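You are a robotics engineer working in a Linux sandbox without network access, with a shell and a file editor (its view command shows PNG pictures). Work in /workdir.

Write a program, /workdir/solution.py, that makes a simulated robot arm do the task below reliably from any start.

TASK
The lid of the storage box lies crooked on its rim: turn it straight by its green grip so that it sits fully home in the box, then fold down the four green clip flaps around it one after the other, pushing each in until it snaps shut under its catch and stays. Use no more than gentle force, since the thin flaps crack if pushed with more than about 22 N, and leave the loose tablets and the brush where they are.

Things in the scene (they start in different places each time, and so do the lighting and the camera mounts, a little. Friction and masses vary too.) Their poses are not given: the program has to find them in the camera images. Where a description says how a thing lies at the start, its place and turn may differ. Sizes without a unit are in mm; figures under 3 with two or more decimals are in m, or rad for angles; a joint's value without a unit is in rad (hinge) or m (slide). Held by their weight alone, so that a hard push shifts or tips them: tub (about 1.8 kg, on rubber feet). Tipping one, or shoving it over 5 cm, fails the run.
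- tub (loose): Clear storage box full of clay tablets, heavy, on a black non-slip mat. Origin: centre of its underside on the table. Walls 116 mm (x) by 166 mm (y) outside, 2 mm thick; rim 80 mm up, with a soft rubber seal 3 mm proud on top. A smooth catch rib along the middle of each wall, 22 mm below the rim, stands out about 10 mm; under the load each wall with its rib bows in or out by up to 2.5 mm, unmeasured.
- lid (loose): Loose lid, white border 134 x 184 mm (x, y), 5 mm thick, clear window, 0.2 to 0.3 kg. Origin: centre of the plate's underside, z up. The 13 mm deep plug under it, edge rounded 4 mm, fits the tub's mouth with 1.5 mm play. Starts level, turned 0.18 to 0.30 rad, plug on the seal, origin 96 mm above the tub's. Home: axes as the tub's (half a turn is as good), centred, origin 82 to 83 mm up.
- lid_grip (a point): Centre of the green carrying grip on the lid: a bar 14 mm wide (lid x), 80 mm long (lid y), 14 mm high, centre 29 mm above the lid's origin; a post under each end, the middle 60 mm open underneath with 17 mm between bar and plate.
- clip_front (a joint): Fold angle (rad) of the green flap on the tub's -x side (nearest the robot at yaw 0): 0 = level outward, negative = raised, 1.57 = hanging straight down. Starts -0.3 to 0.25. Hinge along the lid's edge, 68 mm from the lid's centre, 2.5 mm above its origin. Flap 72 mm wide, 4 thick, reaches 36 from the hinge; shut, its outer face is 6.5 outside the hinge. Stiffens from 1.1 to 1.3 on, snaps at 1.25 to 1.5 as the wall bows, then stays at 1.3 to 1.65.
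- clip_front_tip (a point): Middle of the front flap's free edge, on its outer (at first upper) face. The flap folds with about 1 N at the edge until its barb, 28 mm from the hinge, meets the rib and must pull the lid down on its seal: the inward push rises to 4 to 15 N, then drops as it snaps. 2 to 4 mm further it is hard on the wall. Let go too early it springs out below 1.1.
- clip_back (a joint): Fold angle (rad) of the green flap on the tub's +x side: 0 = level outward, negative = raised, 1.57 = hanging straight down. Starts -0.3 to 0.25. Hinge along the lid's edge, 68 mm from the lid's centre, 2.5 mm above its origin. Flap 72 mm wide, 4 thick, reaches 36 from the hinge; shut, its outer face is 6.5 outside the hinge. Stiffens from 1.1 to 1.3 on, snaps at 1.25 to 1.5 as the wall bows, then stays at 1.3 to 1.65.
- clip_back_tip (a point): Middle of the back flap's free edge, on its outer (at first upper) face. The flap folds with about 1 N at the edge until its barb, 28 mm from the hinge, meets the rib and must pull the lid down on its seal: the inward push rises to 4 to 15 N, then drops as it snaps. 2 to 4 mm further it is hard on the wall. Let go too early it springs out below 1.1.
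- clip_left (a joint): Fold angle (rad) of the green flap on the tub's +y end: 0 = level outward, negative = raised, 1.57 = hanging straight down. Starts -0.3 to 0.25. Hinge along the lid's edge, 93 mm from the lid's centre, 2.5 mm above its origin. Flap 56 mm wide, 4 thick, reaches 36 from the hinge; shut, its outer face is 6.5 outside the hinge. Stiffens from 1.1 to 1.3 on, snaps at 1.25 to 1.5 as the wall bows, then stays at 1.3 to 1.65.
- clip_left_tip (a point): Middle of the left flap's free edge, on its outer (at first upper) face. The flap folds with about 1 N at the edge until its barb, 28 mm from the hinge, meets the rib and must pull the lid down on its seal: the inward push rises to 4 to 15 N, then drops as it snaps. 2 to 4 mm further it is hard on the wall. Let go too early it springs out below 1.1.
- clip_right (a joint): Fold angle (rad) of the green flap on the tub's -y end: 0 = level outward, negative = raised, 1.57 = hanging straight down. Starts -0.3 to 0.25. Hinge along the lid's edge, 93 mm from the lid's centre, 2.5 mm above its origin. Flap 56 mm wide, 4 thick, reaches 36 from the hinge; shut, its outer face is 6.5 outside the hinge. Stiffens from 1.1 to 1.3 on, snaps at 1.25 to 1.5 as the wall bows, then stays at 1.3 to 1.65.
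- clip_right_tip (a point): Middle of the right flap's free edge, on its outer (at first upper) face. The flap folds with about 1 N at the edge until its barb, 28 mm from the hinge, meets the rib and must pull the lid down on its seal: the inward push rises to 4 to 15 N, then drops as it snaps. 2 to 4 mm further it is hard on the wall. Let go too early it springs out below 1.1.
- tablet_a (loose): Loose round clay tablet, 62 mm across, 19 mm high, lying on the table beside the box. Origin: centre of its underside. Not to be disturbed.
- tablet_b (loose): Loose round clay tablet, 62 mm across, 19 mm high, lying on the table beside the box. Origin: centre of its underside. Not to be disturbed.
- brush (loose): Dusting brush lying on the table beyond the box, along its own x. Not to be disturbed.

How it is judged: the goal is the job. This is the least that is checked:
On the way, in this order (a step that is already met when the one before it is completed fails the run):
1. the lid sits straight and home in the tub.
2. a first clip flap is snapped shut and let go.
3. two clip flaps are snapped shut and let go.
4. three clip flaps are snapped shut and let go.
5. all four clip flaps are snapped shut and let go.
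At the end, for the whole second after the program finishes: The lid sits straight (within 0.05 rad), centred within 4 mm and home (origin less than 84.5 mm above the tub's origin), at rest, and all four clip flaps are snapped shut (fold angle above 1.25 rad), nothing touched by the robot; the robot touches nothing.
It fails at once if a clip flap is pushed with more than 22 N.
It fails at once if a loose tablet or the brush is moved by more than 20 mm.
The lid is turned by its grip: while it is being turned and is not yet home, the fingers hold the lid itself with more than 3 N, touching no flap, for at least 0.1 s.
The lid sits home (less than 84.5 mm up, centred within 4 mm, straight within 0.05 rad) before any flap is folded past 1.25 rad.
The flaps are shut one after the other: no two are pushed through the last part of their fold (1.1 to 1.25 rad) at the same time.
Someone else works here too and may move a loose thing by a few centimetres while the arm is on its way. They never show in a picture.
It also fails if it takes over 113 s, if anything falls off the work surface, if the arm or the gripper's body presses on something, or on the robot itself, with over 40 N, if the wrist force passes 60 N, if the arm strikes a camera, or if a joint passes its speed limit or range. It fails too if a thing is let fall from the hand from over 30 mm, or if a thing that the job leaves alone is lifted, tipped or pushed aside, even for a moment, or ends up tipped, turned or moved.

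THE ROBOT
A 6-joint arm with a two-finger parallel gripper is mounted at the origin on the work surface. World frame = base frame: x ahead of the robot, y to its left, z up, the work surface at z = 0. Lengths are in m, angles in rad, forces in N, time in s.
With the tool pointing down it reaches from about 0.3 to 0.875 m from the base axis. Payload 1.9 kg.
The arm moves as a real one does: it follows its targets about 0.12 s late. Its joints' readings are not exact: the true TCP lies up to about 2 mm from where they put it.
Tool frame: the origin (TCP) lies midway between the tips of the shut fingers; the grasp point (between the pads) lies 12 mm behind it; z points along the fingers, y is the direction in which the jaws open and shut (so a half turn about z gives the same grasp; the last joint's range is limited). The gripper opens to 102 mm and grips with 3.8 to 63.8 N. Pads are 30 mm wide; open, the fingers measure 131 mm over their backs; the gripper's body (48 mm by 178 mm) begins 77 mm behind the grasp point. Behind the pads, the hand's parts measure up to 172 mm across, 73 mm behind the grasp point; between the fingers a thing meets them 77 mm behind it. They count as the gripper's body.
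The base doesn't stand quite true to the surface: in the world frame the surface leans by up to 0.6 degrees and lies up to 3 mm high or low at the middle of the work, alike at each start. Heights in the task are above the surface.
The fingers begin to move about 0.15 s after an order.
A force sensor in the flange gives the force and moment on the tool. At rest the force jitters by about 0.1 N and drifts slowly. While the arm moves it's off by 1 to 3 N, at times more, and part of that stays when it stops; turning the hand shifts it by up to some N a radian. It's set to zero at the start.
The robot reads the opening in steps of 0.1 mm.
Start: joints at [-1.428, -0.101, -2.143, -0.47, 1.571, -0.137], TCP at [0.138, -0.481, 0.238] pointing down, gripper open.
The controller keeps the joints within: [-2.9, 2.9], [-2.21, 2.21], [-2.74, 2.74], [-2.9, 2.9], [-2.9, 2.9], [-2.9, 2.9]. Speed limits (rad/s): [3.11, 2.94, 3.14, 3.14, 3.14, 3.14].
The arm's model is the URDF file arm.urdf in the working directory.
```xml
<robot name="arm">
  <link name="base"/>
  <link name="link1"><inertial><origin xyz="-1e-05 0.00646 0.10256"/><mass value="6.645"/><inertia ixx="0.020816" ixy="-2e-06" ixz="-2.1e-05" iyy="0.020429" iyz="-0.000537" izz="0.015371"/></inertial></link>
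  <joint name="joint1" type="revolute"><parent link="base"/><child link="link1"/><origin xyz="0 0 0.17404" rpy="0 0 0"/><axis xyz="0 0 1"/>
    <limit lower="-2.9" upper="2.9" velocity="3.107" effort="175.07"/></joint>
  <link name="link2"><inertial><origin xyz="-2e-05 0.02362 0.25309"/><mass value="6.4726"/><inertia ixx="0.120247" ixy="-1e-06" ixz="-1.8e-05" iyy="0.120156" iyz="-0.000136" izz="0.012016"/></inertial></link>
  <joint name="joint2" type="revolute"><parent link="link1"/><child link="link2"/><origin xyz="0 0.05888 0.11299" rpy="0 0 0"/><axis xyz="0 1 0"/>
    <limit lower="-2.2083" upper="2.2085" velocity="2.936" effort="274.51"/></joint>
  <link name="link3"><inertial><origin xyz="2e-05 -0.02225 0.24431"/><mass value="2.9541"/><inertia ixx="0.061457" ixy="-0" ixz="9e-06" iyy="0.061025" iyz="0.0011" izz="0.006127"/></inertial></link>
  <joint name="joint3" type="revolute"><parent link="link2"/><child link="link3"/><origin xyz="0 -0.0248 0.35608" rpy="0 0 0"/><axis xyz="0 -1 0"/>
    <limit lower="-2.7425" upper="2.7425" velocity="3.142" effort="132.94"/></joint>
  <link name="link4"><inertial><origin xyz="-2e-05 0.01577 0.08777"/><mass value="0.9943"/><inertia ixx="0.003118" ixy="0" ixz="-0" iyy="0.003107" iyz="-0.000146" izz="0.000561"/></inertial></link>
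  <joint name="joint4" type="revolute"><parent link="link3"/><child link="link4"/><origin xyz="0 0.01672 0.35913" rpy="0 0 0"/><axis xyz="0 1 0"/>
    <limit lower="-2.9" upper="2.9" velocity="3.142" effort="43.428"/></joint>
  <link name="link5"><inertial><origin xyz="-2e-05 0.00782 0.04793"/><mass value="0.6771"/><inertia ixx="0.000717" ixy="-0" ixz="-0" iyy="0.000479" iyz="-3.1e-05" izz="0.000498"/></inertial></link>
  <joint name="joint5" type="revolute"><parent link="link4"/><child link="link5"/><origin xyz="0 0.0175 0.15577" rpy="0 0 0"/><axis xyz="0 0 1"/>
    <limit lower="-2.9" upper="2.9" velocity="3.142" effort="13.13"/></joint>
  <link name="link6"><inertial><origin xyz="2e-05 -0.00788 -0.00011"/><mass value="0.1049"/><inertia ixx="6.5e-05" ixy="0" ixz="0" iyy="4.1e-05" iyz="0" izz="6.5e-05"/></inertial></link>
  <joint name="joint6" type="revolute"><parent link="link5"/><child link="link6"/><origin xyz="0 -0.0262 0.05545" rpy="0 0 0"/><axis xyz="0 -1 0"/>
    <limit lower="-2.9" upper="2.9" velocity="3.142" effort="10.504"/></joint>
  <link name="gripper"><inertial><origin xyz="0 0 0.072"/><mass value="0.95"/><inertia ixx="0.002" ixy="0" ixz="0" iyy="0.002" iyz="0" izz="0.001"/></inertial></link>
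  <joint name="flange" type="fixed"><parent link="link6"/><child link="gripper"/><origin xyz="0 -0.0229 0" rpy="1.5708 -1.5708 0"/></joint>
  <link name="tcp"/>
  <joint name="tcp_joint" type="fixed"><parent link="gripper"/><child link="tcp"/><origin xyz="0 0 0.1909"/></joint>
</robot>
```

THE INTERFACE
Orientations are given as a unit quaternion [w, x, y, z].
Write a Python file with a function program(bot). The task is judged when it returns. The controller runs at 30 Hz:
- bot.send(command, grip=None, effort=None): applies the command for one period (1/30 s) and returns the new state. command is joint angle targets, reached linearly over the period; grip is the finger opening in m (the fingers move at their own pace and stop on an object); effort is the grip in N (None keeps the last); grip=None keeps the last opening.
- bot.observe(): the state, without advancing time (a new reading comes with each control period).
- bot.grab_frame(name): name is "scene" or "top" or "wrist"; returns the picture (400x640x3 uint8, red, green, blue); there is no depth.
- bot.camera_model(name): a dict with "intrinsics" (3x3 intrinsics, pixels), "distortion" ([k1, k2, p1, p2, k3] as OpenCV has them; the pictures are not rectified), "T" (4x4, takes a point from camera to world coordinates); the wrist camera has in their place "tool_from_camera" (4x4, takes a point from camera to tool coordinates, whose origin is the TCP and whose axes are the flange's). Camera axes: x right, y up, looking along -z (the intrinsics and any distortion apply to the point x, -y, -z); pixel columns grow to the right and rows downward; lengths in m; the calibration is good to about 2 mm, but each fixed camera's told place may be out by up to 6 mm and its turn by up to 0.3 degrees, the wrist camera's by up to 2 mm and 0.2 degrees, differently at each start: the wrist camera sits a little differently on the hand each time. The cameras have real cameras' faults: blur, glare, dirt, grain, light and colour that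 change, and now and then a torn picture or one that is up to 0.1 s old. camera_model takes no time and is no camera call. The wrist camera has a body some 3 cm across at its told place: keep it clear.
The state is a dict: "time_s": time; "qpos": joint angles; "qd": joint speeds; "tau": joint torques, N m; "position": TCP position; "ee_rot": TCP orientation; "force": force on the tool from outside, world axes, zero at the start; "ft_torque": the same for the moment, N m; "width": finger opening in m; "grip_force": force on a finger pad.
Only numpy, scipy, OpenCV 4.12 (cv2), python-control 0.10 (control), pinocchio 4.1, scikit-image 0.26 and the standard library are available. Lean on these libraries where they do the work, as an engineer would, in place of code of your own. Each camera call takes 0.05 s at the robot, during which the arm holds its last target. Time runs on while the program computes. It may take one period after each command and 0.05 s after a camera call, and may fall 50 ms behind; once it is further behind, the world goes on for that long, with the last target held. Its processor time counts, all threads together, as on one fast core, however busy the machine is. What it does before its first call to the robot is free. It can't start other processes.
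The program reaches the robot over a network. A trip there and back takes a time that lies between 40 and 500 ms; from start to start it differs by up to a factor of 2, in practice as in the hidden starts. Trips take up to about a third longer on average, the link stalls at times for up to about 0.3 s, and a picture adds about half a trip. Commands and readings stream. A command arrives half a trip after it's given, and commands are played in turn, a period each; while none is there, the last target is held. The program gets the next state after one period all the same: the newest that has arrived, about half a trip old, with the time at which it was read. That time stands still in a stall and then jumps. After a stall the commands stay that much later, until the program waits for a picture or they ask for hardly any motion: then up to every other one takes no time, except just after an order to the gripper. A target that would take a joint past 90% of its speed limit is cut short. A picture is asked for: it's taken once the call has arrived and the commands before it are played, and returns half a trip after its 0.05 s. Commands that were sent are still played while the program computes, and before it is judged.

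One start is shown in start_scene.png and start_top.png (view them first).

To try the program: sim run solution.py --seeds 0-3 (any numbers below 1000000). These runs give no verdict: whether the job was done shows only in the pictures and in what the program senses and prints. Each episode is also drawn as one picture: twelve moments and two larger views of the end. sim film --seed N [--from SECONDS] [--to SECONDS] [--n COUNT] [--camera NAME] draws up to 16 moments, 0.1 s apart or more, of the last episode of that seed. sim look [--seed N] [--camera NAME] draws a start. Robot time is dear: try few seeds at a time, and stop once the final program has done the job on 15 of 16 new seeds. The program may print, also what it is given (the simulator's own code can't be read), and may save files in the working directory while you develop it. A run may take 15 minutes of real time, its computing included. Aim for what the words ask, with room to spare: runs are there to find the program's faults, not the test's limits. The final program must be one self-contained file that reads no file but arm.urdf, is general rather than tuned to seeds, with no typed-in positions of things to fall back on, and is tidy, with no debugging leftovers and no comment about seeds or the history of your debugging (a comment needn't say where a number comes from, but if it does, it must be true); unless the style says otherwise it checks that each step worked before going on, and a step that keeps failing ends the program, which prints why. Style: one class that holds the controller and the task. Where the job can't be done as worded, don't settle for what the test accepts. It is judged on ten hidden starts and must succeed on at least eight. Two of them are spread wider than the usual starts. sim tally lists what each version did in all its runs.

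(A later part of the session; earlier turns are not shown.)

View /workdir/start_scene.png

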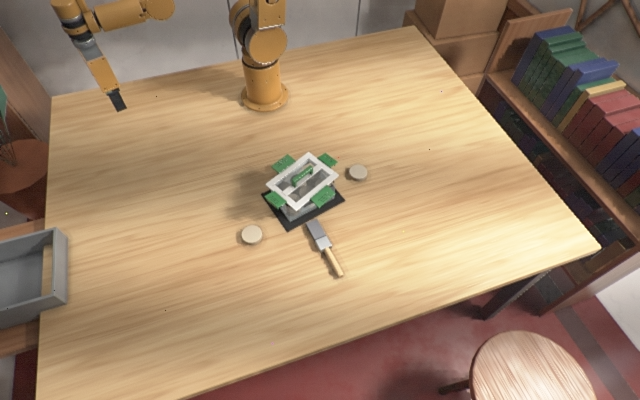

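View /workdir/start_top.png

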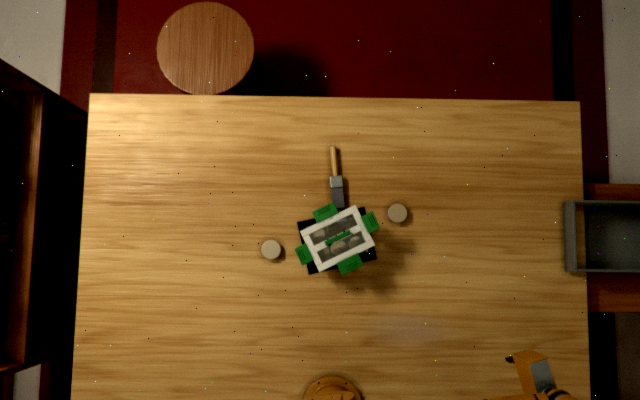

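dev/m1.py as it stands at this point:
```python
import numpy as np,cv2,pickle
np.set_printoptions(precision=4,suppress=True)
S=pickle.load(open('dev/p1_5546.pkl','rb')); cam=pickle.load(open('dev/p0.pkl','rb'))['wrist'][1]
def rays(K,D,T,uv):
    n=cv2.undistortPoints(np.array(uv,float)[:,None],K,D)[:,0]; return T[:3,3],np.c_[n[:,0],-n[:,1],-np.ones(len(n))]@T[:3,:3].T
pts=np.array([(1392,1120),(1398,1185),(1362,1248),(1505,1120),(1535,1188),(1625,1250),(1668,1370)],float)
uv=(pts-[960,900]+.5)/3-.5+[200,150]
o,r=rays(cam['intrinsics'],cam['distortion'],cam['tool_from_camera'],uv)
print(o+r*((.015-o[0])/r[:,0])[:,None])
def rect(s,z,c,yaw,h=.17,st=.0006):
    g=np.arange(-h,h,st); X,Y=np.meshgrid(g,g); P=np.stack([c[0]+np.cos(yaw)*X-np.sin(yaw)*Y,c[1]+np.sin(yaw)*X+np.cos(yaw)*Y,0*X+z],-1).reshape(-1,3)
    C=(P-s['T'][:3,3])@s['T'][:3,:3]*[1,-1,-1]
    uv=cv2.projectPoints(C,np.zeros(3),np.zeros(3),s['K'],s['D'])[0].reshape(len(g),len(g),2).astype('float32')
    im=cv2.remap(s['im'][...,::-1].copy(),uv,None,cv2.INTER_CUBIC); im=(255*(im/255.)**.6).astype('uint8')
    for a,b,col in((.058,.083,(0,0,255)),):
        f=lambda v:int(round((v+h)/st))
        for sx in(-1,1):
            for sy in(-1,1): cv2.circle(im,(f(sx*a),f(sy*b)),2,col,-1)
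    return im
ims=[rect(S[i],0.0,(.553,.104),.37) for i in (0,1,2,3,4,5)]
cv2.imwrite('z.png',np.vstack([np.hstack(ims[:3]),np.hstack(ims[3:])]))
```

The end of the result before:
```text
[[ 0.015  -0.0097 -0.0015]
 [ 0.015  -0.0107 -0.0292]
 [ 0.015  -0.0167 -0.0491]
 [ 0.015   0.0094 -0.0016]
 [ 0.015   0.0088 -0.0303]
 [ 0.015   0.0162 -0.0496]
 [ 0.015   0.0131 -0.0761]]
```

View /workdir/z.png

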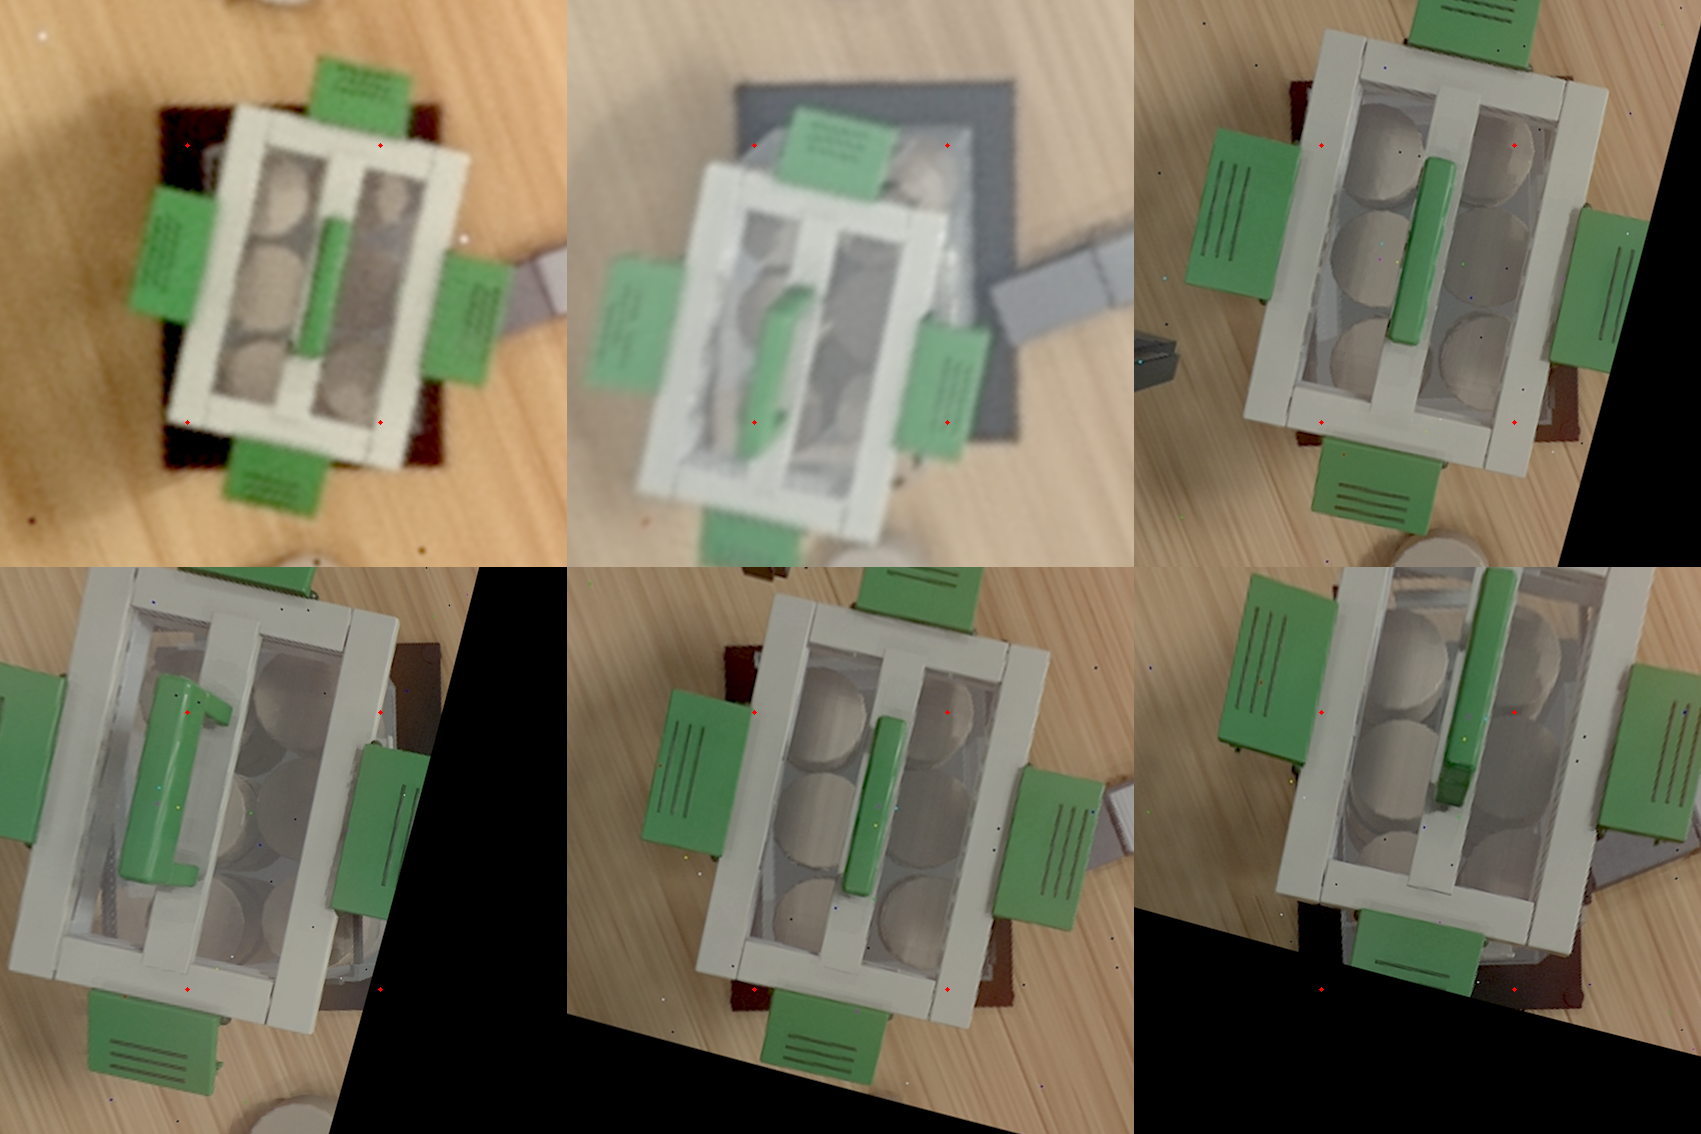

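```bash
cd /workdir; cat > solution.py <<'E'
"""Seat the crooked lid of a storage box and snap its four clip flaps shut."""
from collections import deque, namedtuple

import cv2
import numpy as np
import pinocchio as pin
from scipy.ndimage import map_coordinates, uniform_filter1d
from scipy.optimize import least_squares

DT = 1 / 30
UP = np.array([0.0, 0.0, 1.0])

# The box, in m and rad. A lid pose is (x, y, z, yaw) of the lid's origin.
LID_HALF = np.array([0.067, 0.092])
LID_THICKNESS = 0.005
LID_CROOKED_Z = 0.096
LID_HOME_Z = 0.083
GRIP_HALF = np.array([0.007, 0.040])
GRIP_Z = 0.029
MAT_HALF = np.array([0.083, 0.108])  # as measured in the pictures
HINGE_Z = 0.0025
FLAP_REACH = 0.036
FLAP_FACE = 0.0065

# The hand.
GRASP_DEPTH = 0.012
FINGER_HALF_WIDTH = 0.015

Flap = namedtuple("Flap", "name bearing hinge half_width")
FLAPS = (
    Flap("left", np.pi / 2, 0.093, 0.028),
    Flap("right", -np.pi / 2, 0.093, 0.028),
    Flap("back", 0.0, 0.068, 0.036),
    Flap("front", np.pi, 0.068, 0.036),
)

# An undistorted picture, its camera, and the first row that the hand may hide.
View = namedtuple("View", "image K T last_row")
# Evenly spaced points on one straight edge of a body and its outward normal, in the body's frame.
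Edge = namedtuple("Edge", "points normal")


class StepFailed(Exception):
    """A step of the job could not be done."""


def rot_z(angle):
    return pin.rpy.rpyToMatrix(0.0, 0.0, float(angle))


def pointing_down(yaw):
    return rot_z(yaw) @ np.diag([1.0, -1.0, -1.0])


def wrap_half_turn(angle):
    return (angle + np.pi / 2) % np.pi - np.pi / 2


def to_world(pose, points):
    return np.asarray(points) @ rot_z(pose[3]).T + pose[:3]


def to_body(pose, points):
    return (np.asarray(points) - pose[:3]) @ rot_z(pose[3])


def camera_matrix(view):
    return view.K @ np.diag([1.0, -1.0, -1.0]) @ np.linalg.inv(view.T)[:3]


def project(view, points):
    P = camera_matrix(view)
    pixels = points @ P[:, :3].T + P[:, 3]
    return pixels[..., :2] / pixels[..., 2:]


def sample(channel, pixels):
    return map_coordinates(channel, [pixels[..., 1], pixels[..., 0]], order=1, mode="nearest")


def greenness(image):
    red, green, blue = cv2.split(image)
    return np.clip((green - np.maximum(red, blue)) / (green + 10), 0, 0.25) * 4


def flap_edge(angle):
    """Where a flap's free edge is, outward and upward from its hinge, at a fold angle."""
    return (FLAP_REACH * np.cos(angle) + FLAP_FACE * np.sin(angle),
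            FLAP_FACE * np.cos(angle) - FLAP_REACH * np.sin(angle))


class BoxCloser:
    """The arm's controller, its vision and the task."""

    def __init__(self, bot):
        self.model = pin.buildModelFromUrdf("arm.urdf")
        self.data = self.model.createData()
        self.tcp = self.model.getFrameId("tcp")
        self.bot = bot
        self.cameras = {name: bot.camera_model(name) for name in ("top", "wrist")}
        self.state = bot.observe()
        self.q = np.array(self.state["qpos"])
        self.forces = deque([np.array(self.state["force"])], maxlen=8)
        self.force_zero = np.zeros(3)

    # ------------------------------------------------------------------ arm

    def forward(self, q):
        pin.framesForwardKinematics(self.model, self.data, np.asarray(q))
        return self.data.oMf[self.tcp].homogeneous.copy()

    def inverse(self, position, rotation, q):
        q = q.copy()
        for _ in range(80):
            T = self.forward(q)
            error = np.r_[position - T[:3, 3], pin.log3(rotation @ T[:3, :3].T)]
            if np.abs(error).max() < 1e-6:
                if np.all(np.abs(q) < self.model.upperPositionLimit - 0.02):
                    return q
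                break
            J = pin.computeFrameJacobian(self.model, self.data, q, self.tcp, pin.LOCAL_WORLD_ALIGNED)
            step = np.linalg.solve(J.T @ J + 1e-6 * np.eye(6), J.T @ error)
            q += step * min(1.0, 0.3 / np.abs(step).max())
        raise StepFailed(f"the arm cannot reach {np.round(position, 3)}")

    def target(self):
        """The commanded position and rotation of the tool."""
        T = self.forward(self.q)
        return T[:3, 3], T[:3, :3]

    def send(self, q, grip=None, effort=None):
        self.q = q
        state = self.bot.send(q, grip=grip, effort=effort)
        if state["time_s"] > self.state["time_s"]:
            self.forces.append(np.array(state["force"]))
        self.state = state

    def hold(self, seconds):
        for _ in range(round(seconds / DT)):
            self.send(self.q)

    def wait_for(self, condition, timeout):
        for _ in range(round(timeout / DT)):
            if condition():
                return True
            self.send(self.q)
        return False

    def settle(self):
        """Wait until the readings show the arm at rest on its target."""
        self.wait_for(lambda: np.abs(self.state["qpos"] - self.q).max() < 0.003
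                      and np.abs(self.state["qd"]).max() < 0.01, 2.0)

    def tare(self):
        self.settle()
        self.hold(0.25)
        self.force_zero = np.mean(list(self.forces)[-6:], axis=0)

    def force(self):
        return np.mean(list(self.forces)[-2:], axis=0) - self.force_zero

    @staticmethod
    def progress(seconds):
        """The share of a minimum-jerk move that is done after each period."""
        u = np.linspace(0, 1, int(np.ceil(seconds / DT)) + 1)[1:]
        return u ** 3 * (10 - 15 * u + 6 * u ** 2)

    def swing(self, position, rotation):
        """Move in joint space; for use above the box only."""
        start = self.q
        seed = start.copy()
        seed[0] = np.arctan2(position[1], position[0])
        seed[5] = (seed[0] - np.arctan2(rotation[1, 0], rotation[0, 0]) + np.pi) % (2 * np.pi) - np.pi
        change = self.inverse(position, rotation, seed) - start
        for share in self.progress(max(0.8, 1.875 * np.max(np.abs(change) / [1.5, 1.2, 1.2, 1.8, 1.8, 2.2]))):
            self.send(start + share * change)

    def move(self, position, rotation=None, speed=0.15):
        """Move the tool along a straight line at a mean speed."""
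        p0, R0 = self.target()
        turn = np.zeros(3) if rotation is None else pin.log3(rotation @ R0.T)
        seconds = max(0.4, np.linalg.norm(position - p0) / speed, np.linalg.norm(turn) / 1.0)
        for share in self.progress(seconds):
            self.send(self.inverse(p0 + share * (position - p0), pin.exp3(share * turn) @ R0, self.q))

    def creep(self, path, direction, length, speed, lead):
        """Follow path(s), which advances by s along direction, yielding the distance read each period.

        The target never runs more than lead ahead of the newest reading, so that a slow or stalled
        link cannot drive the tool far into something that has not been felt yet.
        """
        rotation = self.target()[1]
        origin, s, idle = path(0.0), 0.0, 0
        while idle < 1.0 / DT:
            read = (self.state["position"] - origin) @ direction
            yield read
            step = np.clip(min(length, read + lead) - s, 0.0, speed * DT)
            idle = idle + 1 if step < 1e-6 else 0
            s += step
            self.send(self.inverse(path(s), rotation, self.q))

    @staticmethod
    def hand_yaw(yaw, position):
        """Of the two hand yaws along a line, the one that keeps the last joint mid-range."""
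        bearing = np.arctan2(position[1], position[0])
        return bearing + wrap_half_turn(yaw - bearing)

    # --------------------------------------------------------------- vision

    def picture(self, name):
        camera = self.cameras[name]
        if name == "wrist":
            self.hold(0.3)
        raw = self.bot.grab_frame(name)
        self.state = self.bot.observe()
        K = camera["intrinsics"]
        image = cv2.undistort(cv2.medianBlur(raw, 3), K, camera["distortion"]).astype(np.float32)
        if name != "wrist":
            return View(image, K, camera["T"], len(image))
        mount = camera["tool_from_camera"]
        fingertip = project(View(None, K, mount, None), np.array([FINGER_HALF_WIDTH, 0.0, 0.0]))
        return View(image, K, self.forward(self.state["qpos"]) @ mount, fingertip[1] - 6)

    @staticmethod
    def search_lid(view, centre, half_span, z, cell):
        """Match the lid's green and white pattern in a square region; give the pose and the score."""
        corner = np.asarray(centre[:2]) - half_span
        plane = np.array([[cell, 0, corner[0]], [0, cell, corner[1]], [0, 0, z + LID_THICKNESS], [0, 0, 1]])
        size = (int(2 * half_span / cell),) * 2
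        flat = cv2.warpPerspective(view.image, camera_matrix(view) @ plane, size,
                                   flags=cv2.INTER_LINEAR | cv2.WARP_INVERSE_MAP, borderMode=cv2.BORDER_REPLICATE)
        green, blue = greenness(flat), flat[..., 2].copy()
        n = int(0.14 / cell)
        gx, gy = np.meshgrid(*[np.arange(-n, n + 1) * cell] * 2)
        best_score, best_pose = -1.0, None
        for yaw in np.arange(-np.pi / 2, np.pi / 2, 0.06):
            x = np.abs(gx * np.cos(yaw) + gy * np.sin(yaw))
            y = np.abs(gy * np.cos(yaw) - gx * np.sin(yaw))
            greens = (x < GRIP_HALF[0]) & (y < GRIP_HALF[1])
            for flap, out, along in ((FLAPS[0], y, x), (FLAPS[2], x, y)):
                greens |= (out > flap.hinge) & (out < flap.hinge + FLAP_REACH) & (along < flap.half_width)
            inset = np.minimum(LID_HALF[0] - x, LID_HALF[1] - y)
            border = (inset > 0) & (inset < 0.018)
            match = sum(weight * cv2.matchTemplate(channel, pattern.astype(np.float32), cv2.TM_CCORR_NORMED
                                                   if channel is green else cv2.TM_CCOEFF_NORMED)
                        for weight, channel, pattern in ((0.6, green + 0.0, greens), (0.4, blue, border)))
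            _, score, _, (column, row) = cv2.minMaxLoc(match)
            if score > best_score:
                best_score = score
                best_pose = np.r_[corner + (np.array([column, row]) + n) * cell, z, yaw]
        return best_pose, best_score

    @staticmethod
    def outline(half, gaps):
        """The edges of a rectangle, in two pieces per side that leave out the middle +-gap."""
        edges = []
        for axis in (0, 1):
            along = np.arange(half[1 - axis] - 0.003, gaps[axis], -0.002)
            for side in (-1, 1):
                for end in (-1, 1):
                    points = np.zeros((len(along), 3))
                    points[:, axis] = side * half[axis]
                    points[:, 1 - axis] = end * along
                    edges.append(Edge(points, side * np.eye(3)[axis]))
        return edges

    def lid_edges(self, view, lid):
        """The lid's silhouette beside the flaps: the plate's lower edge where the camera sees its side."""
        eye = to_body(lid, view.T[:3, 3])
        return [Edge(edge.points + UP * LID_THICKNESS * ((eye - edge.points[0]) @ edge.normal < 0), edge.normal)
                for edge in self.outline(LID_HALF, (FLAPS[2].half_width + 0.009, FLAPS[0].half_width + 0.009))]

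    def mat_edges(self, view, mat, lid):
        """The parts of the mat's outline that the lid, its flaps and the tub do not hide."""
        eye, edges = view.T[:3, 3], []
        for edge in self.outline(MAT_HALF, (0.0, 0.0)):
            points = to_world(mat, edge.points)

            def sight_lines_at(z, pose):
                return to_body(pose, points + (eye - points) * (z - mat[2]) / (eye[2] - mat[2])).T

            hidden = np.zeros(len(points), bool)
            for z in (lid[2] - 0.006, lid[2] + 0.012):
                x, y, _ = np.abs(sight_lines_at(z, lid))
                hidden |= (x < LID_HALF[0] + 0.004) & (y < LID_HALF[1] + 0.004)
                for flap, out, along in ((FLAPS[0], y, x), (FLAPS[2], x, y)):
                    hidden |= (out < flap.hinge + FLAP_REACH + 0.004) & (along < flap.half_width + 0.004)
            for z in (mat[2] + 0.04, mat[2] + 0.07):
                x, y, _ = np.abs(sight_lines_at(z, mat))
                hidden |= (x < LID_HALF[0]) & (y < LID_HALF[1])
            edges.append(Edge(edge.points[~hidden], edge.normal))
        return edges

    @staticmethod
    def find_edges(view, channel, pose, edges, reach):
        """Find the steepest outward fall of channel within reach pixels of each edge point.

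        Gives the points, their normals in the body's frame and in the picture, and the pixels found.
        """
        offsets = np.arange(-reach - 1, reach + 1.1, 0.5)
        found = []
        for points, normal in edges:
            pixels = project(view, to_world(pose, points))
            seen = np.all((pixels > 5) & (pixels < [channel.shape[1] - 6, view.last_row]), axis=1)
            if seen.sum() < 4:
                continue
            points, pixels = points[seen], pixels[seen]
            tangent = (pixels[-1] - pixels[0]) / np.linalg.norm(pixels[-1] - pixels[0])
            across = np.array([-tangent[1], tangent[0]])
            across *= np.sign((project(view, to_world(pose, points[0] + 0.001 * normal)) - pixels[0]) @ across)
            profiles = uniform_filter1d(sample(channel, pixels[:, None] + offsets[:, None] * across), 3, axis=0)
            fall = profiles[:, :-4] + profiles[:, 1:-3] - profiles[:, 3:-1] - profiles[:, 4:]
            peak = np.argmax(fall[:, 1:-1], axis=1) + 1
            before, top, after = (fall[np.arange(len(peak)), peak + k] for k in (-1, 0, 1))
            fine = np.clip((before - after) / np.minimum(2 * (before - 2 * top + after), -1e-6), -1, 1)
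            shift = np.where(top > 8, offsets[peak + 2] + 0.5 * fine, 50.0)
            found.append(np.c_[points, np.tile(np.r_[normal, across], (len(points), 1)),
                               pixels + shift[:, None] * across])
        found = np.vstack(found) if found else np.empty((0, 10))
        return found[:, :3], found[:, 3:6], found[:, 6:8], found[:, 8:]

    def fit_edges(self, views, channels, guess, edges_of, height_slack, reaches):
        """Fit a body's pose to its edges; give the pose and whether the pictures bear it out."""
        pose = np.array(guess, float)
        for reach in reaches:
            found = [self.find_edges(view, channel, pose, edges_of(view, pose), reach)
                     for view, channel in zip(views, channels)]

            def misses(trial):
                return np.concatenate([np.sum((project(view, to_world(trial, points)) - pixels) * across, axis=1)
                                       for view, (points, _, across, pixels) in zip(views, found)])

            pose = least_squares(lambda trial: np.r_[misses(trial), (trial[2] - guess[2]) / height_slack],
                                 pose, loss="cauchy", f_scale=reach / 5, x_scale=[1, 1, 1, 10], max_nfev=15).x
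        good = np.abs(misses(pose)) < 1.5
        normals = np.vstack([part[1] for part in found])
        support = min(np.sum(good & (normals[:, axis] != 0)) for axis in (0, 1))
        return pose, bool(support >= 12 and good.mean() > 0.6)

    def fit_lid(self, views, guess, height_slack=0.01):
        channels = [view.image[..., 2] for view in views]
        return self.fit_edges(views, channels, guess, self.lid_edges, height_slack, (10, 5, 3))

    def fit_mat(self, views, lid, lid_height):
        """The pose of the mat, on which the tub stands centred and square."""
        channels = [-view.image[..., 0] for view in views]

        def darkness_step(pose):
            total = []
            for view, channel in zip(views, channels):
                for points, normal in self.mat_edges(view, pose, lid):
                    inner, outer = (sample(channel, project(view, to_world(pose, points + d * normal)))
                                    for d in (-0.004, 0.004))
                    total.append(inner - outer)
            return np.concatenate(total).mean()

        guess = max((lid + [0, 0, -lid_height, turn] for turn in np.arange(-0.4, 0.41, 0.04)), key=darkness_step)
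        return self.fit_edges(views, channels, guess, lambda view, pose: self.mat_edges(view, pose, lid),
                              0.001, (8, 4, 3))
E
cat > dev/t1.py <<'E'
import sys,time,pickle; sys.path.insert(0,'.')
from solution import *
np.set_printoptions(precision=4,suppress=True)
S=pickle.load(open('dev/p1_5546.pkl','rb'))
V=[View(cv2.undistort(cv2.medianBlur(s['im'],3),s['K'],s['D']).astype('float32'),s['K'],s['T'],218 if s['name']=='wrist' else 400) for s in S]
b=BoxCloser.__new__(BoxCloser)
t=time.process_time(); p,sc=b.search_lid(V[0],(.6,0),.45,.096,.005); print(p,sc,time.process_time()-t)
for v in V[2:9]:
    t=time.process_time(); g,sc=b.search_lid(v,p,.21,.096,.003); t1=time.process_time(); l,ok=b.fit_lid([v],g); t2=time.process_time(); m,ok2=b.fit_mat([v],l,.096)
    print(g,round(sc,2),l,ok,m-l,ok2,round(t1-t,2),round(t2-t1,2),round(time.process_time()-t2,2))
l,ok=b.fit_lid(V[2:9],l); print(l,ok,b.fit_mat(V[2:9],l,.096))
E
python3 dev/t1.py
```

```text
[0.56   0.11   0.096  0.5892] 0.7928875684738159 0.035202374000000036
[0.566  0.095  0.096  0.5892] 0.77 [0.566  0.095  0.091  0.5812] True [-0.0004  0.0048 -0.0959 -0.2598] False 0.08 0.02 0.03
[0.566  0.095  0.096  0.5892] 0.65 [0.5655 0.0946 0.0912 0.5786] True [ 0.0046  0.0021 -0.0846 -0.2184] True 0.08 0.01 0.03
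[0.566  0.095  0.096  0.5892] 0.8 [0.567  0.0943 0.0917 0.58  ] True [ 0.001  -0.     -0.0814 -0.2283] True 0.08 0.01 0.03
[0.566  0.095  0.096  0.5892] 0.74 [0.5681 0.0938 0.0924 0.5805] True [-0.0025  0.0052 -0.0849 -0.2413] False 0.08 0.01 0.03
[0.566  0.095  0.096  0.5892] 0.67 [ 26.303  -39.1267   0.096    0.5399] False [ 0.     0.    -0.096 -0.4  ] False 0.08 0.01 0.02
[0.566  0.095  0.096  0.5892] 0.73 [0.5667 0.0959 0.0917 0.5804] True [ 0.003  -0.0045 -0.0959 -0.2588] False 0.08 0.01 0.03
[0.566  0.095  0.096  0.5892] 0.74 [0.5666 0.0959 0.0916 0.5803] True [ 0.003  -0.0045 -0.0959 -0.2586] False 0.08 0.01 0.03
[0.5666 0.0954 0.0918 0.5791] True (array([0.5677, 0.0956, 0.0076, 0.3495]), True)
/workdir/solution.py:355: RuntimeWarning: Mean of empty slice.
  return np.concatenate(total).mean()
numpy/_core/_methods.py:144: RuntimeWarning: invalid value encountered in divide
  ret = ret.dtype.type(ret / rcount)
```

```bash
cd /workdir; python3 - <<'E'
s=open('solution.py').read()
s=s.replace('''            shift = np.where(top > 8, offsets[peak + 2] + 0.5 * fine, 50.0)
''','''            shift = np.where(top > 8, offsets[peak + 2] + 0.5 * fine, np.nan)
''')
s=s.replace('''            pose = least_squares(lambda trial: np.r_[misses(trial), (trial[2] - guess[2]) / height_slack],
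                                 pose, loss="cauchy", f_scale=reach / 5, x_scale=[1, 1, 1, 10], max_nfev=15).x
''','''            def cost(trial):
                miss = np.nan_to_num(misses(trial))
                return np.r_[miss / np.hypot(1, 3 * miss / reach),
                             (trial - guess) / [0.02, 0.02, height_slack, 0.2]]

            pose = least_squares(cost, pose, x_scale=[0.002, 0.002, 0.002, 0.02], max_nfev=20).x
''')
open('solution.py','w').write(s)
E
cat >> dev/t1.py <<'E'
import solution
def draw(v,l,m):
    im=(255*(v.image[...,::-1]/255)**.6).astype('uint8'); im=cv2.resize(im,None,fx=3,fy=3,interpolation=cv2.INTER_CUBIC)
    for pose,E,col in ((l,b.lid_edges(v,l),(0,0,255)),(m,b.mat_edges(v,m,l),(255,255,0))):
        for e in E:
            for u in project(v,to_world(pose,e.points)): cv2.circle(im,tuple(np.round(u*3+1).astype(int)),1,col,-1)
    return im[:800,500:1400]
for hx,hy in((.083,.108),(.084,.109),(.085,.110),(.086,.111)):
    solution.MAT_HALF[:]=hx,hy
    m,ok=b.fit_mat(V[2:9],l,.096); r=[]
    for v in V[2:9]:
        P,N,A,U=b.find_edges(v,-v.image[...,0],m,b.mat_edges(v,m,l),4)
        e=np.sum((U-project(v,to_world(m,P)))*A,1); r.append(np.c_[e,np.abs(N[:,0])])
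    r=np.vstack(r); print(hx,m-l,ok,np.nanmedian(r[r[:,1]==1,0]),np.nanmedian(r[r[:,1]==0,0]))
cv2.imwrite('z.png',np.vstack([np.hstack([draw(V[i],l,m) for i in j]) for j in((2,3),(4,5))]))
E
python3 dev/t1.py
```

View /workdir/z.png

```text
[0.56   0.11   0.096  0.5892] 0.7928875684738159 0.03392455299999986
[0.566  0.095  0.096  0.5892] 0.77 [0.566  0.095  0.091  0.5812] True [-0.0004  0.0048 -0.0959 -0.2597] False 0.08 0.01 0.03
[0.566  0.095  0.096  0.5892] 0.65 [0.5655 0.0946 0.0912 0.5786] True [ 0.0046 -0.004  -0.096  -0.2167] False 0.09 0.01 0.03
[0.566  0.095  0.096  0.5892] 0.8 [0.567  0.0943 0.0918 0.58  ] True [ 0.0017  0.0002 -0.0959 -0.2569] False 0.08 0.01 0.03
[0.566  0.095  0.096  0.5892] 0.74 [0.5681 0.0938 0.0924 0.5806] True [-0.0086  0.0086 -0.0957 -0.338 ] False 0.08 0.01 0.04
[0.566  0.095  0.096  0.5892] 0.67 [0.5667 0.0953 0.0904 0.579 ] True [ 0.0004  0.0001 -0.096  -0.2467] False 0.08 0.02 0.03
[0.566  0.095  0.096  0.5892] 0.73 [0.5667 0.0959 0.0917 0.5804] True [ 0.003  -0.0045 -0.0959 -0.2588] False 0.08 0.01 0.03
[0.566  0.095  0.096  0.5892] 0.74 [0.5666 0.0959 0.0916 0.5803] True [ 0.003  -0.0045 -0.0959 -0.2585] False 0.08 0.01 0.03
[0.5665 0.0954 0.0916 0.5792] True (array([ 0.5672,  0.0984, -0.0033,  0.3245]), True)
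0.083 [ 0.0007  0.003  -0.0949 -0.2546] True 0.14306312799453666 0.09884245693682991
0.084 [ 0.002  -0.0013 -0.0938 -0.2408] True 0.19481484591960718 2.0903553590178516
0.085 [ 0.0017 -0.     -0.0935 -0.2313] True -0.0874663218855965 0.05913034826516108
0.086 [ 0.002  -0.0009 -0.0951 -0.2234] True -0.12437582761050381 -0.022472793236377485
/workdir/solution.py:359: RuntimeWarning: Mean of empty slice.
  return np.concatenate(total).mean()
numpy/_core/_methods.py:144: RuntimeWarning: invalid value encountered in divide
  ret = ret.dtype.type(ret / rcount)
```

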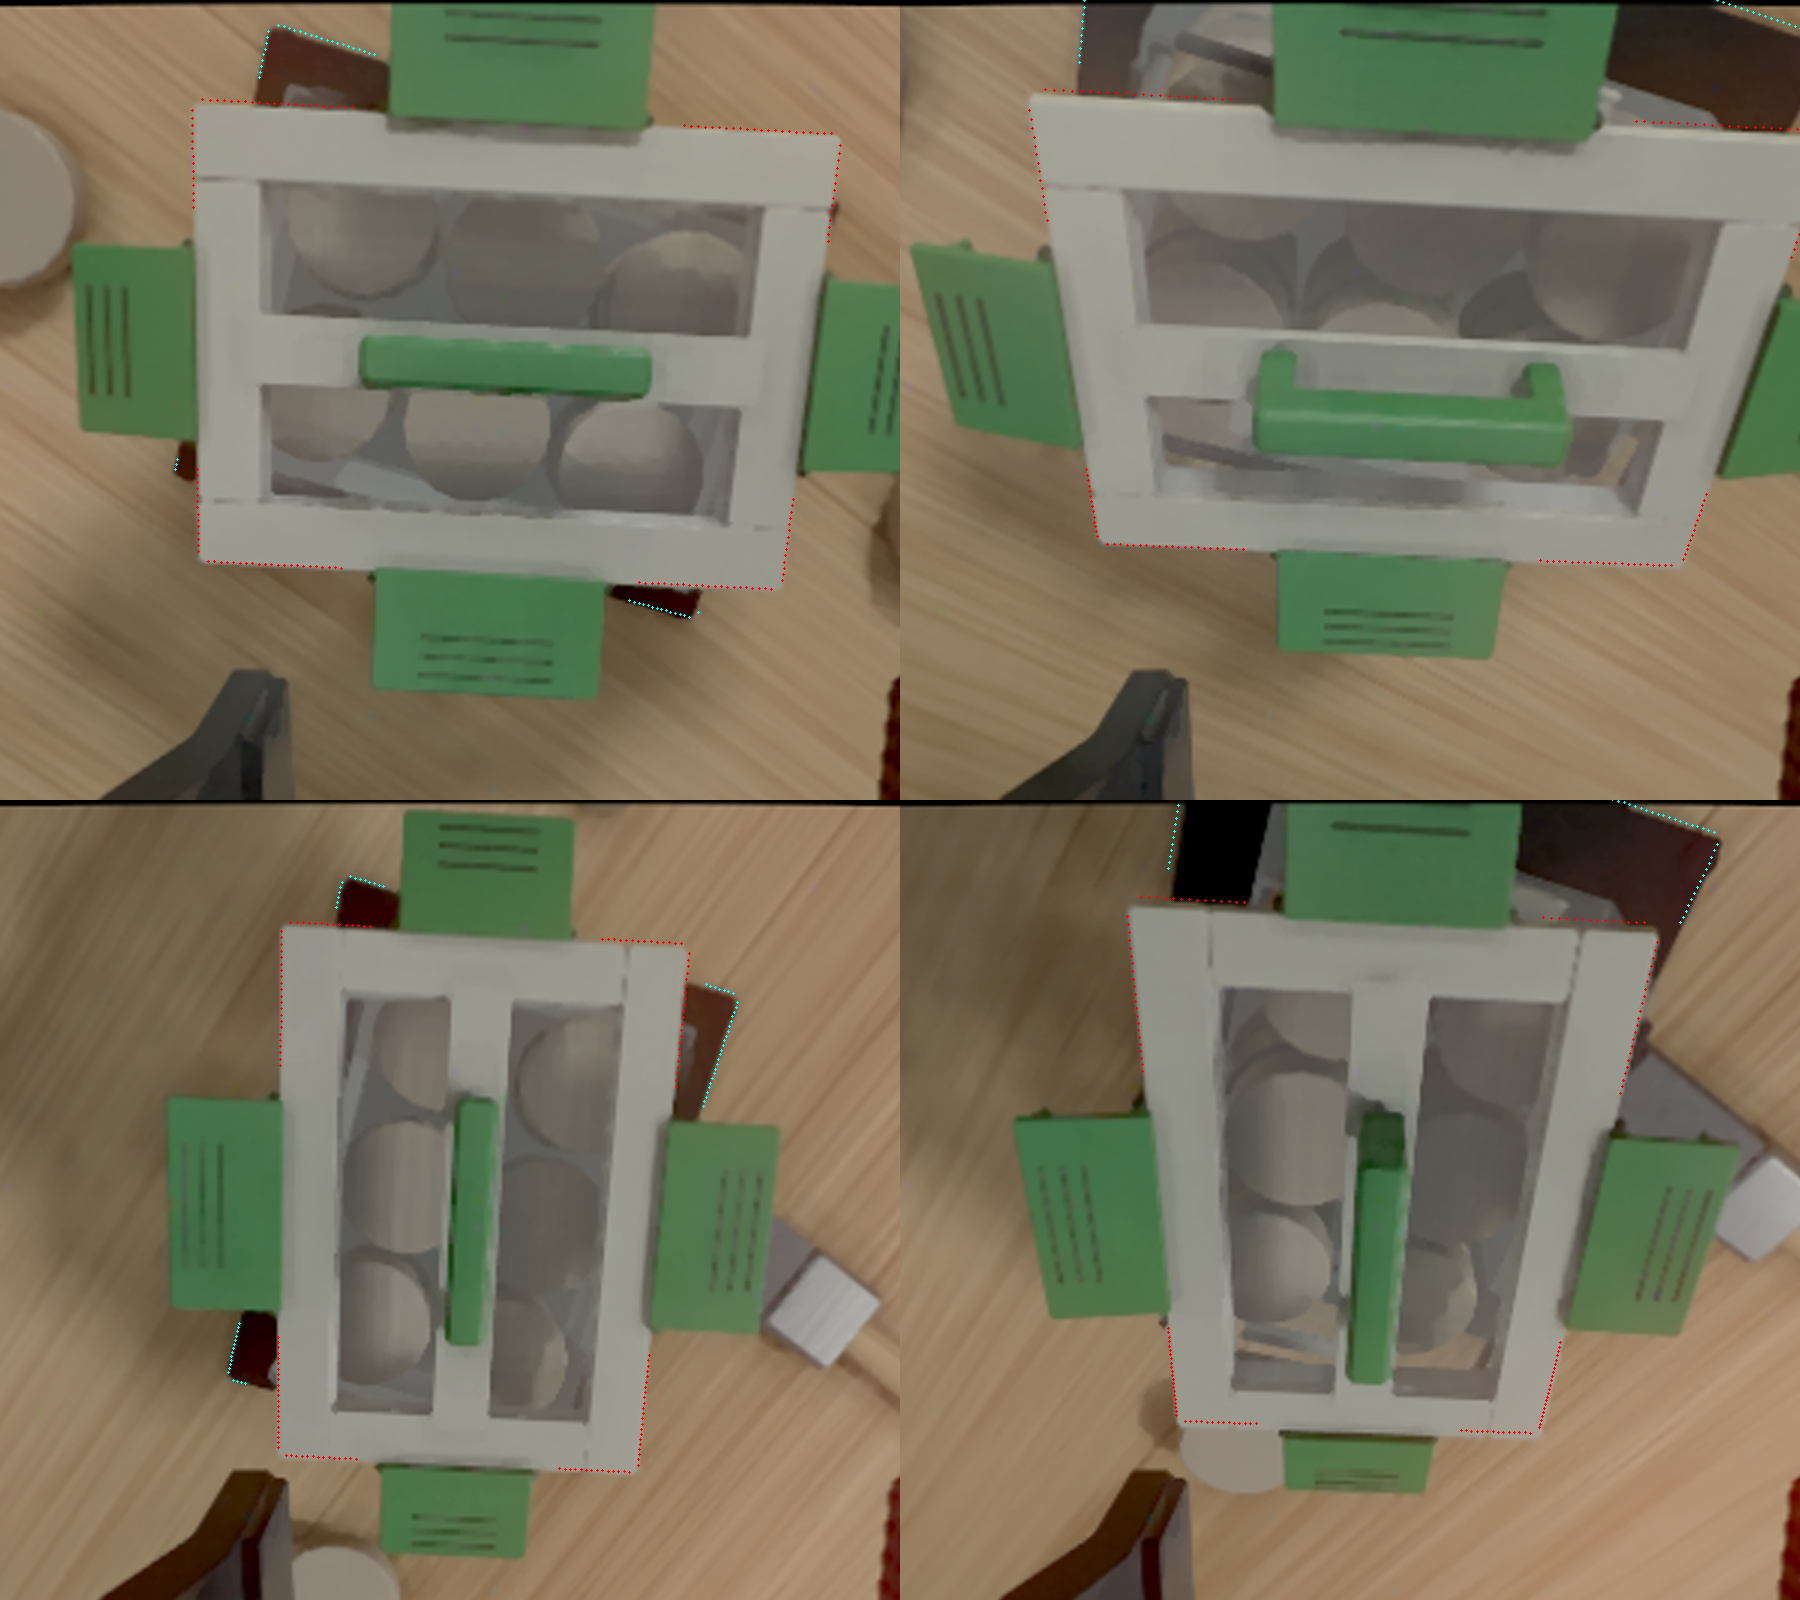

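```bash
cd /workdir; python3 - <<'E'
s=open('solution.py').read()
a=s.index('    def lid_edges'); b=s.index('    def mat_edges')
s=s[:a]+'''    def lid_edges(self, view, lid):
        """The top edges of the lid beside the flaps, but not where the plate's side shows next to them."""
        eye = to_body(lid, view.T[:3, 3])
        edges = self.outline(LID_HALF, (FLAPS[2].half_width + 0.009, FLAPS[0].half_width + 0.009))
        return [Edge(points + UP * LID_THICKNESS, normal) for points, normal in edges
                if (eye - points[0]) @ normal < 0.15 * eye[2]]

'''+s[b:]
s=s.replace("MAT_HALF = np.array([0.083, 0.108])","MAT_HALF = np.array([0.085, 0.110])")
s+='''
    def look(self, eye, at, yaw):
        """Take a wrist picture from eye, with the point at in the middle of the clear part of the frame."""
        mount = self.cameras["wrist"]["tool_from_camera"]
        rotation = pointing_down(yaw)
        sight = rotation @ mount[:3, :3] @ [0.0, 0.24, -1.0]
        rotation = pin.Quaternion.FromTwoVectors(sight, at - eye).matrix() @ rotation
        self.swing(eye - rotation @ mount[:3, 3], rotation)
        return self.picture("wrist")

    # ----------------------------------------------------------------- task

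    def find_box(self):
        """A rough pose of the lid, from the top camera."""
        for _ in range(4):
            lid, score = self.search_lid(self.picture("top"), (0.55, 0.0), 0.55, LID_CROOKED_Z, 0.005)
            if score > 0.5:
                return lid
        raise StepFailed("the top camera does not show the box")

    def survey(self, lid):
        """The poses of the lid and the mat, from wrist pictures over two opposite corners."""
        yaw = self.hand_yaw(lid[3] + np.pi / 2, lid)
        corner = min((rot_z(lid[3]) @ [0.11, side * 0.16, 0.0] for side in (-1, 1)),
                     key=lambda offset: abs(offset[:2] @ lid[:2]))
        corner *= np.sign(corner @ (self.target()[0] - lid[:3]))
        views = []
        for side in (1, -1):
            views.append(self.look(lid[:3] + side * corner + 0.30 * UP, lid[:3] - 0.05 * UP, yaw))
        guess, score = self.search_lid(views[-1], lid, 0.22, lid[2], 0.003)
        lid, lid_seen = self.fit_lid(views, guess)
        mat, mat_seen = self.fit_mat(views, lid, LID_CROOKED_Z)
        self.note("survey", score, lid, lid_seen, mat - lid, mat_seen)
        return lid, mat

    def set_fingers(self, opening, effort=None):
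        self.send(self.q, grip=opening, effort=effort)

    def seat_lid(self, lid):
        lid, mat = self.survey(lid)
        yaw = self.hand_yaw(lid[3] + np.pi / 2, lid)
        grasp = lid[:3] + (GRIP_Z - GRASP_DEPTH) * UP
        self.set_fingers(0.05, 15.0)
        self.swing(grasp + 0.04 * UP, pointing_down(yaw))
        before, seen = self.fit_lid([self.picture("wrist")], lid, 0.002)
        self.note("hover", before - lid, seen)
        self.move(grasp, speed=0.06)
        self.set_fingers(0.0, 15.0)
        self.wait_for(lambda: self.state["grip_force"] > 8 and self.state["width"] < 0.018, 2.5)
        self.note("grip", self.state["width"], self.state["grip_force"])
        after, seen = self.fit_lid([self.picture("wrist")], before, 0.001)
        self.note("held", after - before, seen)
        shift = (mat - lid) - (after - before)
        self.move(grasp + 0.004 * UP)
        above = grasp + [shift[0], shift[1], 0.004]
        self.move(above, pointing_down(yaw + shift[3]))
        self.tare()
        self.note("lower")
        for depth in self.creep(lambda s: above - s * UP, -UP, 0.021, 0.008, 0.003):
            if self.force()[2] > 6:
                break
        self.note("lowered", depth, self.force())
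        self.hold(0.6)
        self.set_fingers(0.04)
        self.wait_for(lambda: self.state["width"] > 0.025, 2.0)
        self.move(above + 0.04 * UP)
        self.set_fingers(0.0, 30.0)
        return np.r_[mat[:2], lid[2] - LID_CROOKED_Z + LID_HOME_Z, mat[3]]

    def overview(self, lid):
        view = self.look(lid[:3] + 0.35 * UP, lid[:3], self.hand_yaw(lid[3], lid))
        new, seen = self.fit_lid([view], lid)
        self.note("overview", new, new - lid, seen)
        return new

    def shut_flap(self, flap, lid):
        outward = rot_z(lid[3] + flap.bearing)[:, 0]
        hinge = lid[:3] + flap.hinge * outward + HINGE_Z * UP
        rotation = pointing_down(self.hand_yaw(lid[3] + flap.bearing, hinge))

        def tool_at(out, up):
            return hinge + (out + FINGER_HALF_WIDTH) * outward + up * UP

        start = 0.027
        angles = np.linspace(1.7, 0.8, 30)
        outs, ups = flap_edge(angles)

        def path(s):
            return tool_at(start - s, np.interp(start - s, outs, ups) - 0.009)

        self.swing(tool_at(start - 0.004, 0.05), rotation)
        self.note("fold", flap.name)
        self.move(path(0.0), speed=0.06)
        self.tare()
        self.note("push", flap.name, outward)
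        for travel in self.creep(path, -outward, start, 0.004, 0.0015):
            if np.linalg.norm(self.force()) > 15:
                break
        self.note("pushed", start - travel, self.force())
        here = self.target()[0]
        self.move(here + 0.015 * outward)
        self.move(tool_at(0.03, 0.05))
        return self.overview(lid)

    def note(self, *args):
        pass

    def run(self):
        lid = self.overview(self.seat_lid(self.find_box()))
        for flap in FLAPS:
            lid = self.shut_flap(flap, lid)


def program(bot):
    BoxCloser(bot).run()
'''
open('solution.py','w').write(s)
E
cat > dev/wrap.txt <<'E'

import pickle, traceback
np.set_printoptions(precision=4,suppress=True,linewidth=200)
class Dev(BoxCloser):
    def __init__(s,bot):
        s.log=[]; s.views=[]; s.notes=[]; super().__init__(bot)
    def send(s,q,grip=None,effort=None):
        super().send(q,grip,effort); st=s.state
        s.log.append(np.r_[st["time_s"],st["position"],s.target()[0],st["force"],s.force_zero,st["ft_torque"],st["width"],st["grip_force"]])
    def picture(s,n):
        v=super().picture(n); s.views.append((v.image.astype('uint8'),v.K,v.T,v.last_row,len(s.log))); return v
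    def note(s,*a):
        s.notes.append((len(s.log),a)); print("%.1f"%s.state["time_s"],*[np.round(x,4) if isinstance(x,float) else x for x in a])
def program(bot):
    d=Dev(bot)
    try: d.run()
    except Exception: traceback.print_exc(); print(traceback.format_exc())
    d.picture("top")
    tag="%04d"%int(abs(d.cameras["top"]["T"][:3].sum())*1e6%10000); print("log",tag)
    pickle.dump(dict(log=np.array(d.log),views=d.views,notes=d.notes),open("dev/log_%s.pkl"%tag,"wb"))
E
cat solution.py dev/wrap.txt > dev/run.py; sim run dev/run.py --seeds 2
```

```text
seed 2: ran (73.3 s, 0.24 s of it while the program computed)
  peaks (forces smoothed over 0.04 s; joint_speed as a share of its limit): {'wrist_N': 11.19, 'joint_speed': 0.68}
  printed:
    5.2 survey 0.7413 [ 0.5782 -0.0743  0.0934 -0.1491] True [-0.0008  0.0004 -0.0937 -0.2005] True
    6.9 hover [-0.0002  0.0032 -0.0013  0.0013] True
    8.1 grip 0.0139 14.9983
    8.8 held [ 0.0024 -0.0008 -0.0003 -0.0038] True
    10.3 lower
    11.9 lowered 0.0086 [-2.009  -2.9198  6.3563]
    15.4 overview [ 0.5742 -0.0739  0.0795 -0.3365] [-0.0032 -0.     -0.001   0.0131] True
    16.6 fold left
    18.7 push left [0.3302 0.9439 0.    ]
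    25.4 pushed 0.0128 [1.9236 6.2361 2.0311]
    28.3 overview [ 0.5732 -0.0734  0.0775 -0.3368] [-0.001   0.0004 -0.002  -0.0003] True
    29.8 fold right
    32.0 push right [-0.3304 -0.9438 -0.    ]
    41.1 pushed 0.0052 [-4.3105 -7.5981  0.1451]
    44.3 overview [ 0.5742 -0.0731  0.0792 -0.3363] [0.001  0.0004 0.0018 0.0005] True
    45.4 fold back
    47.4 push back [ 0.944 -0.33  -0.   ]
    54.8 pushed 0.0097 [10.5828 -3.0155 -3.9101]
    57.6 overview [ 0.574  -0.0733  0.0782 -0.3365] [-0.0003 -0.0002 -0.001  -0.0002] True
    58.4 fold front
    60.5 push front [-0.9439  0.3302  0.    ]
    69.0 pushed 0.0108 [-6.715   2.8499  3.3019]
    71.5 overview [ 0.5727 -0.0728  0.0787 -0.3358] [-0.0013  0.0004  0.0005  0.0007] True
    log 4955
seed 2 drawn, picture: /workdir/pics/film_3_2.png
1 run
```

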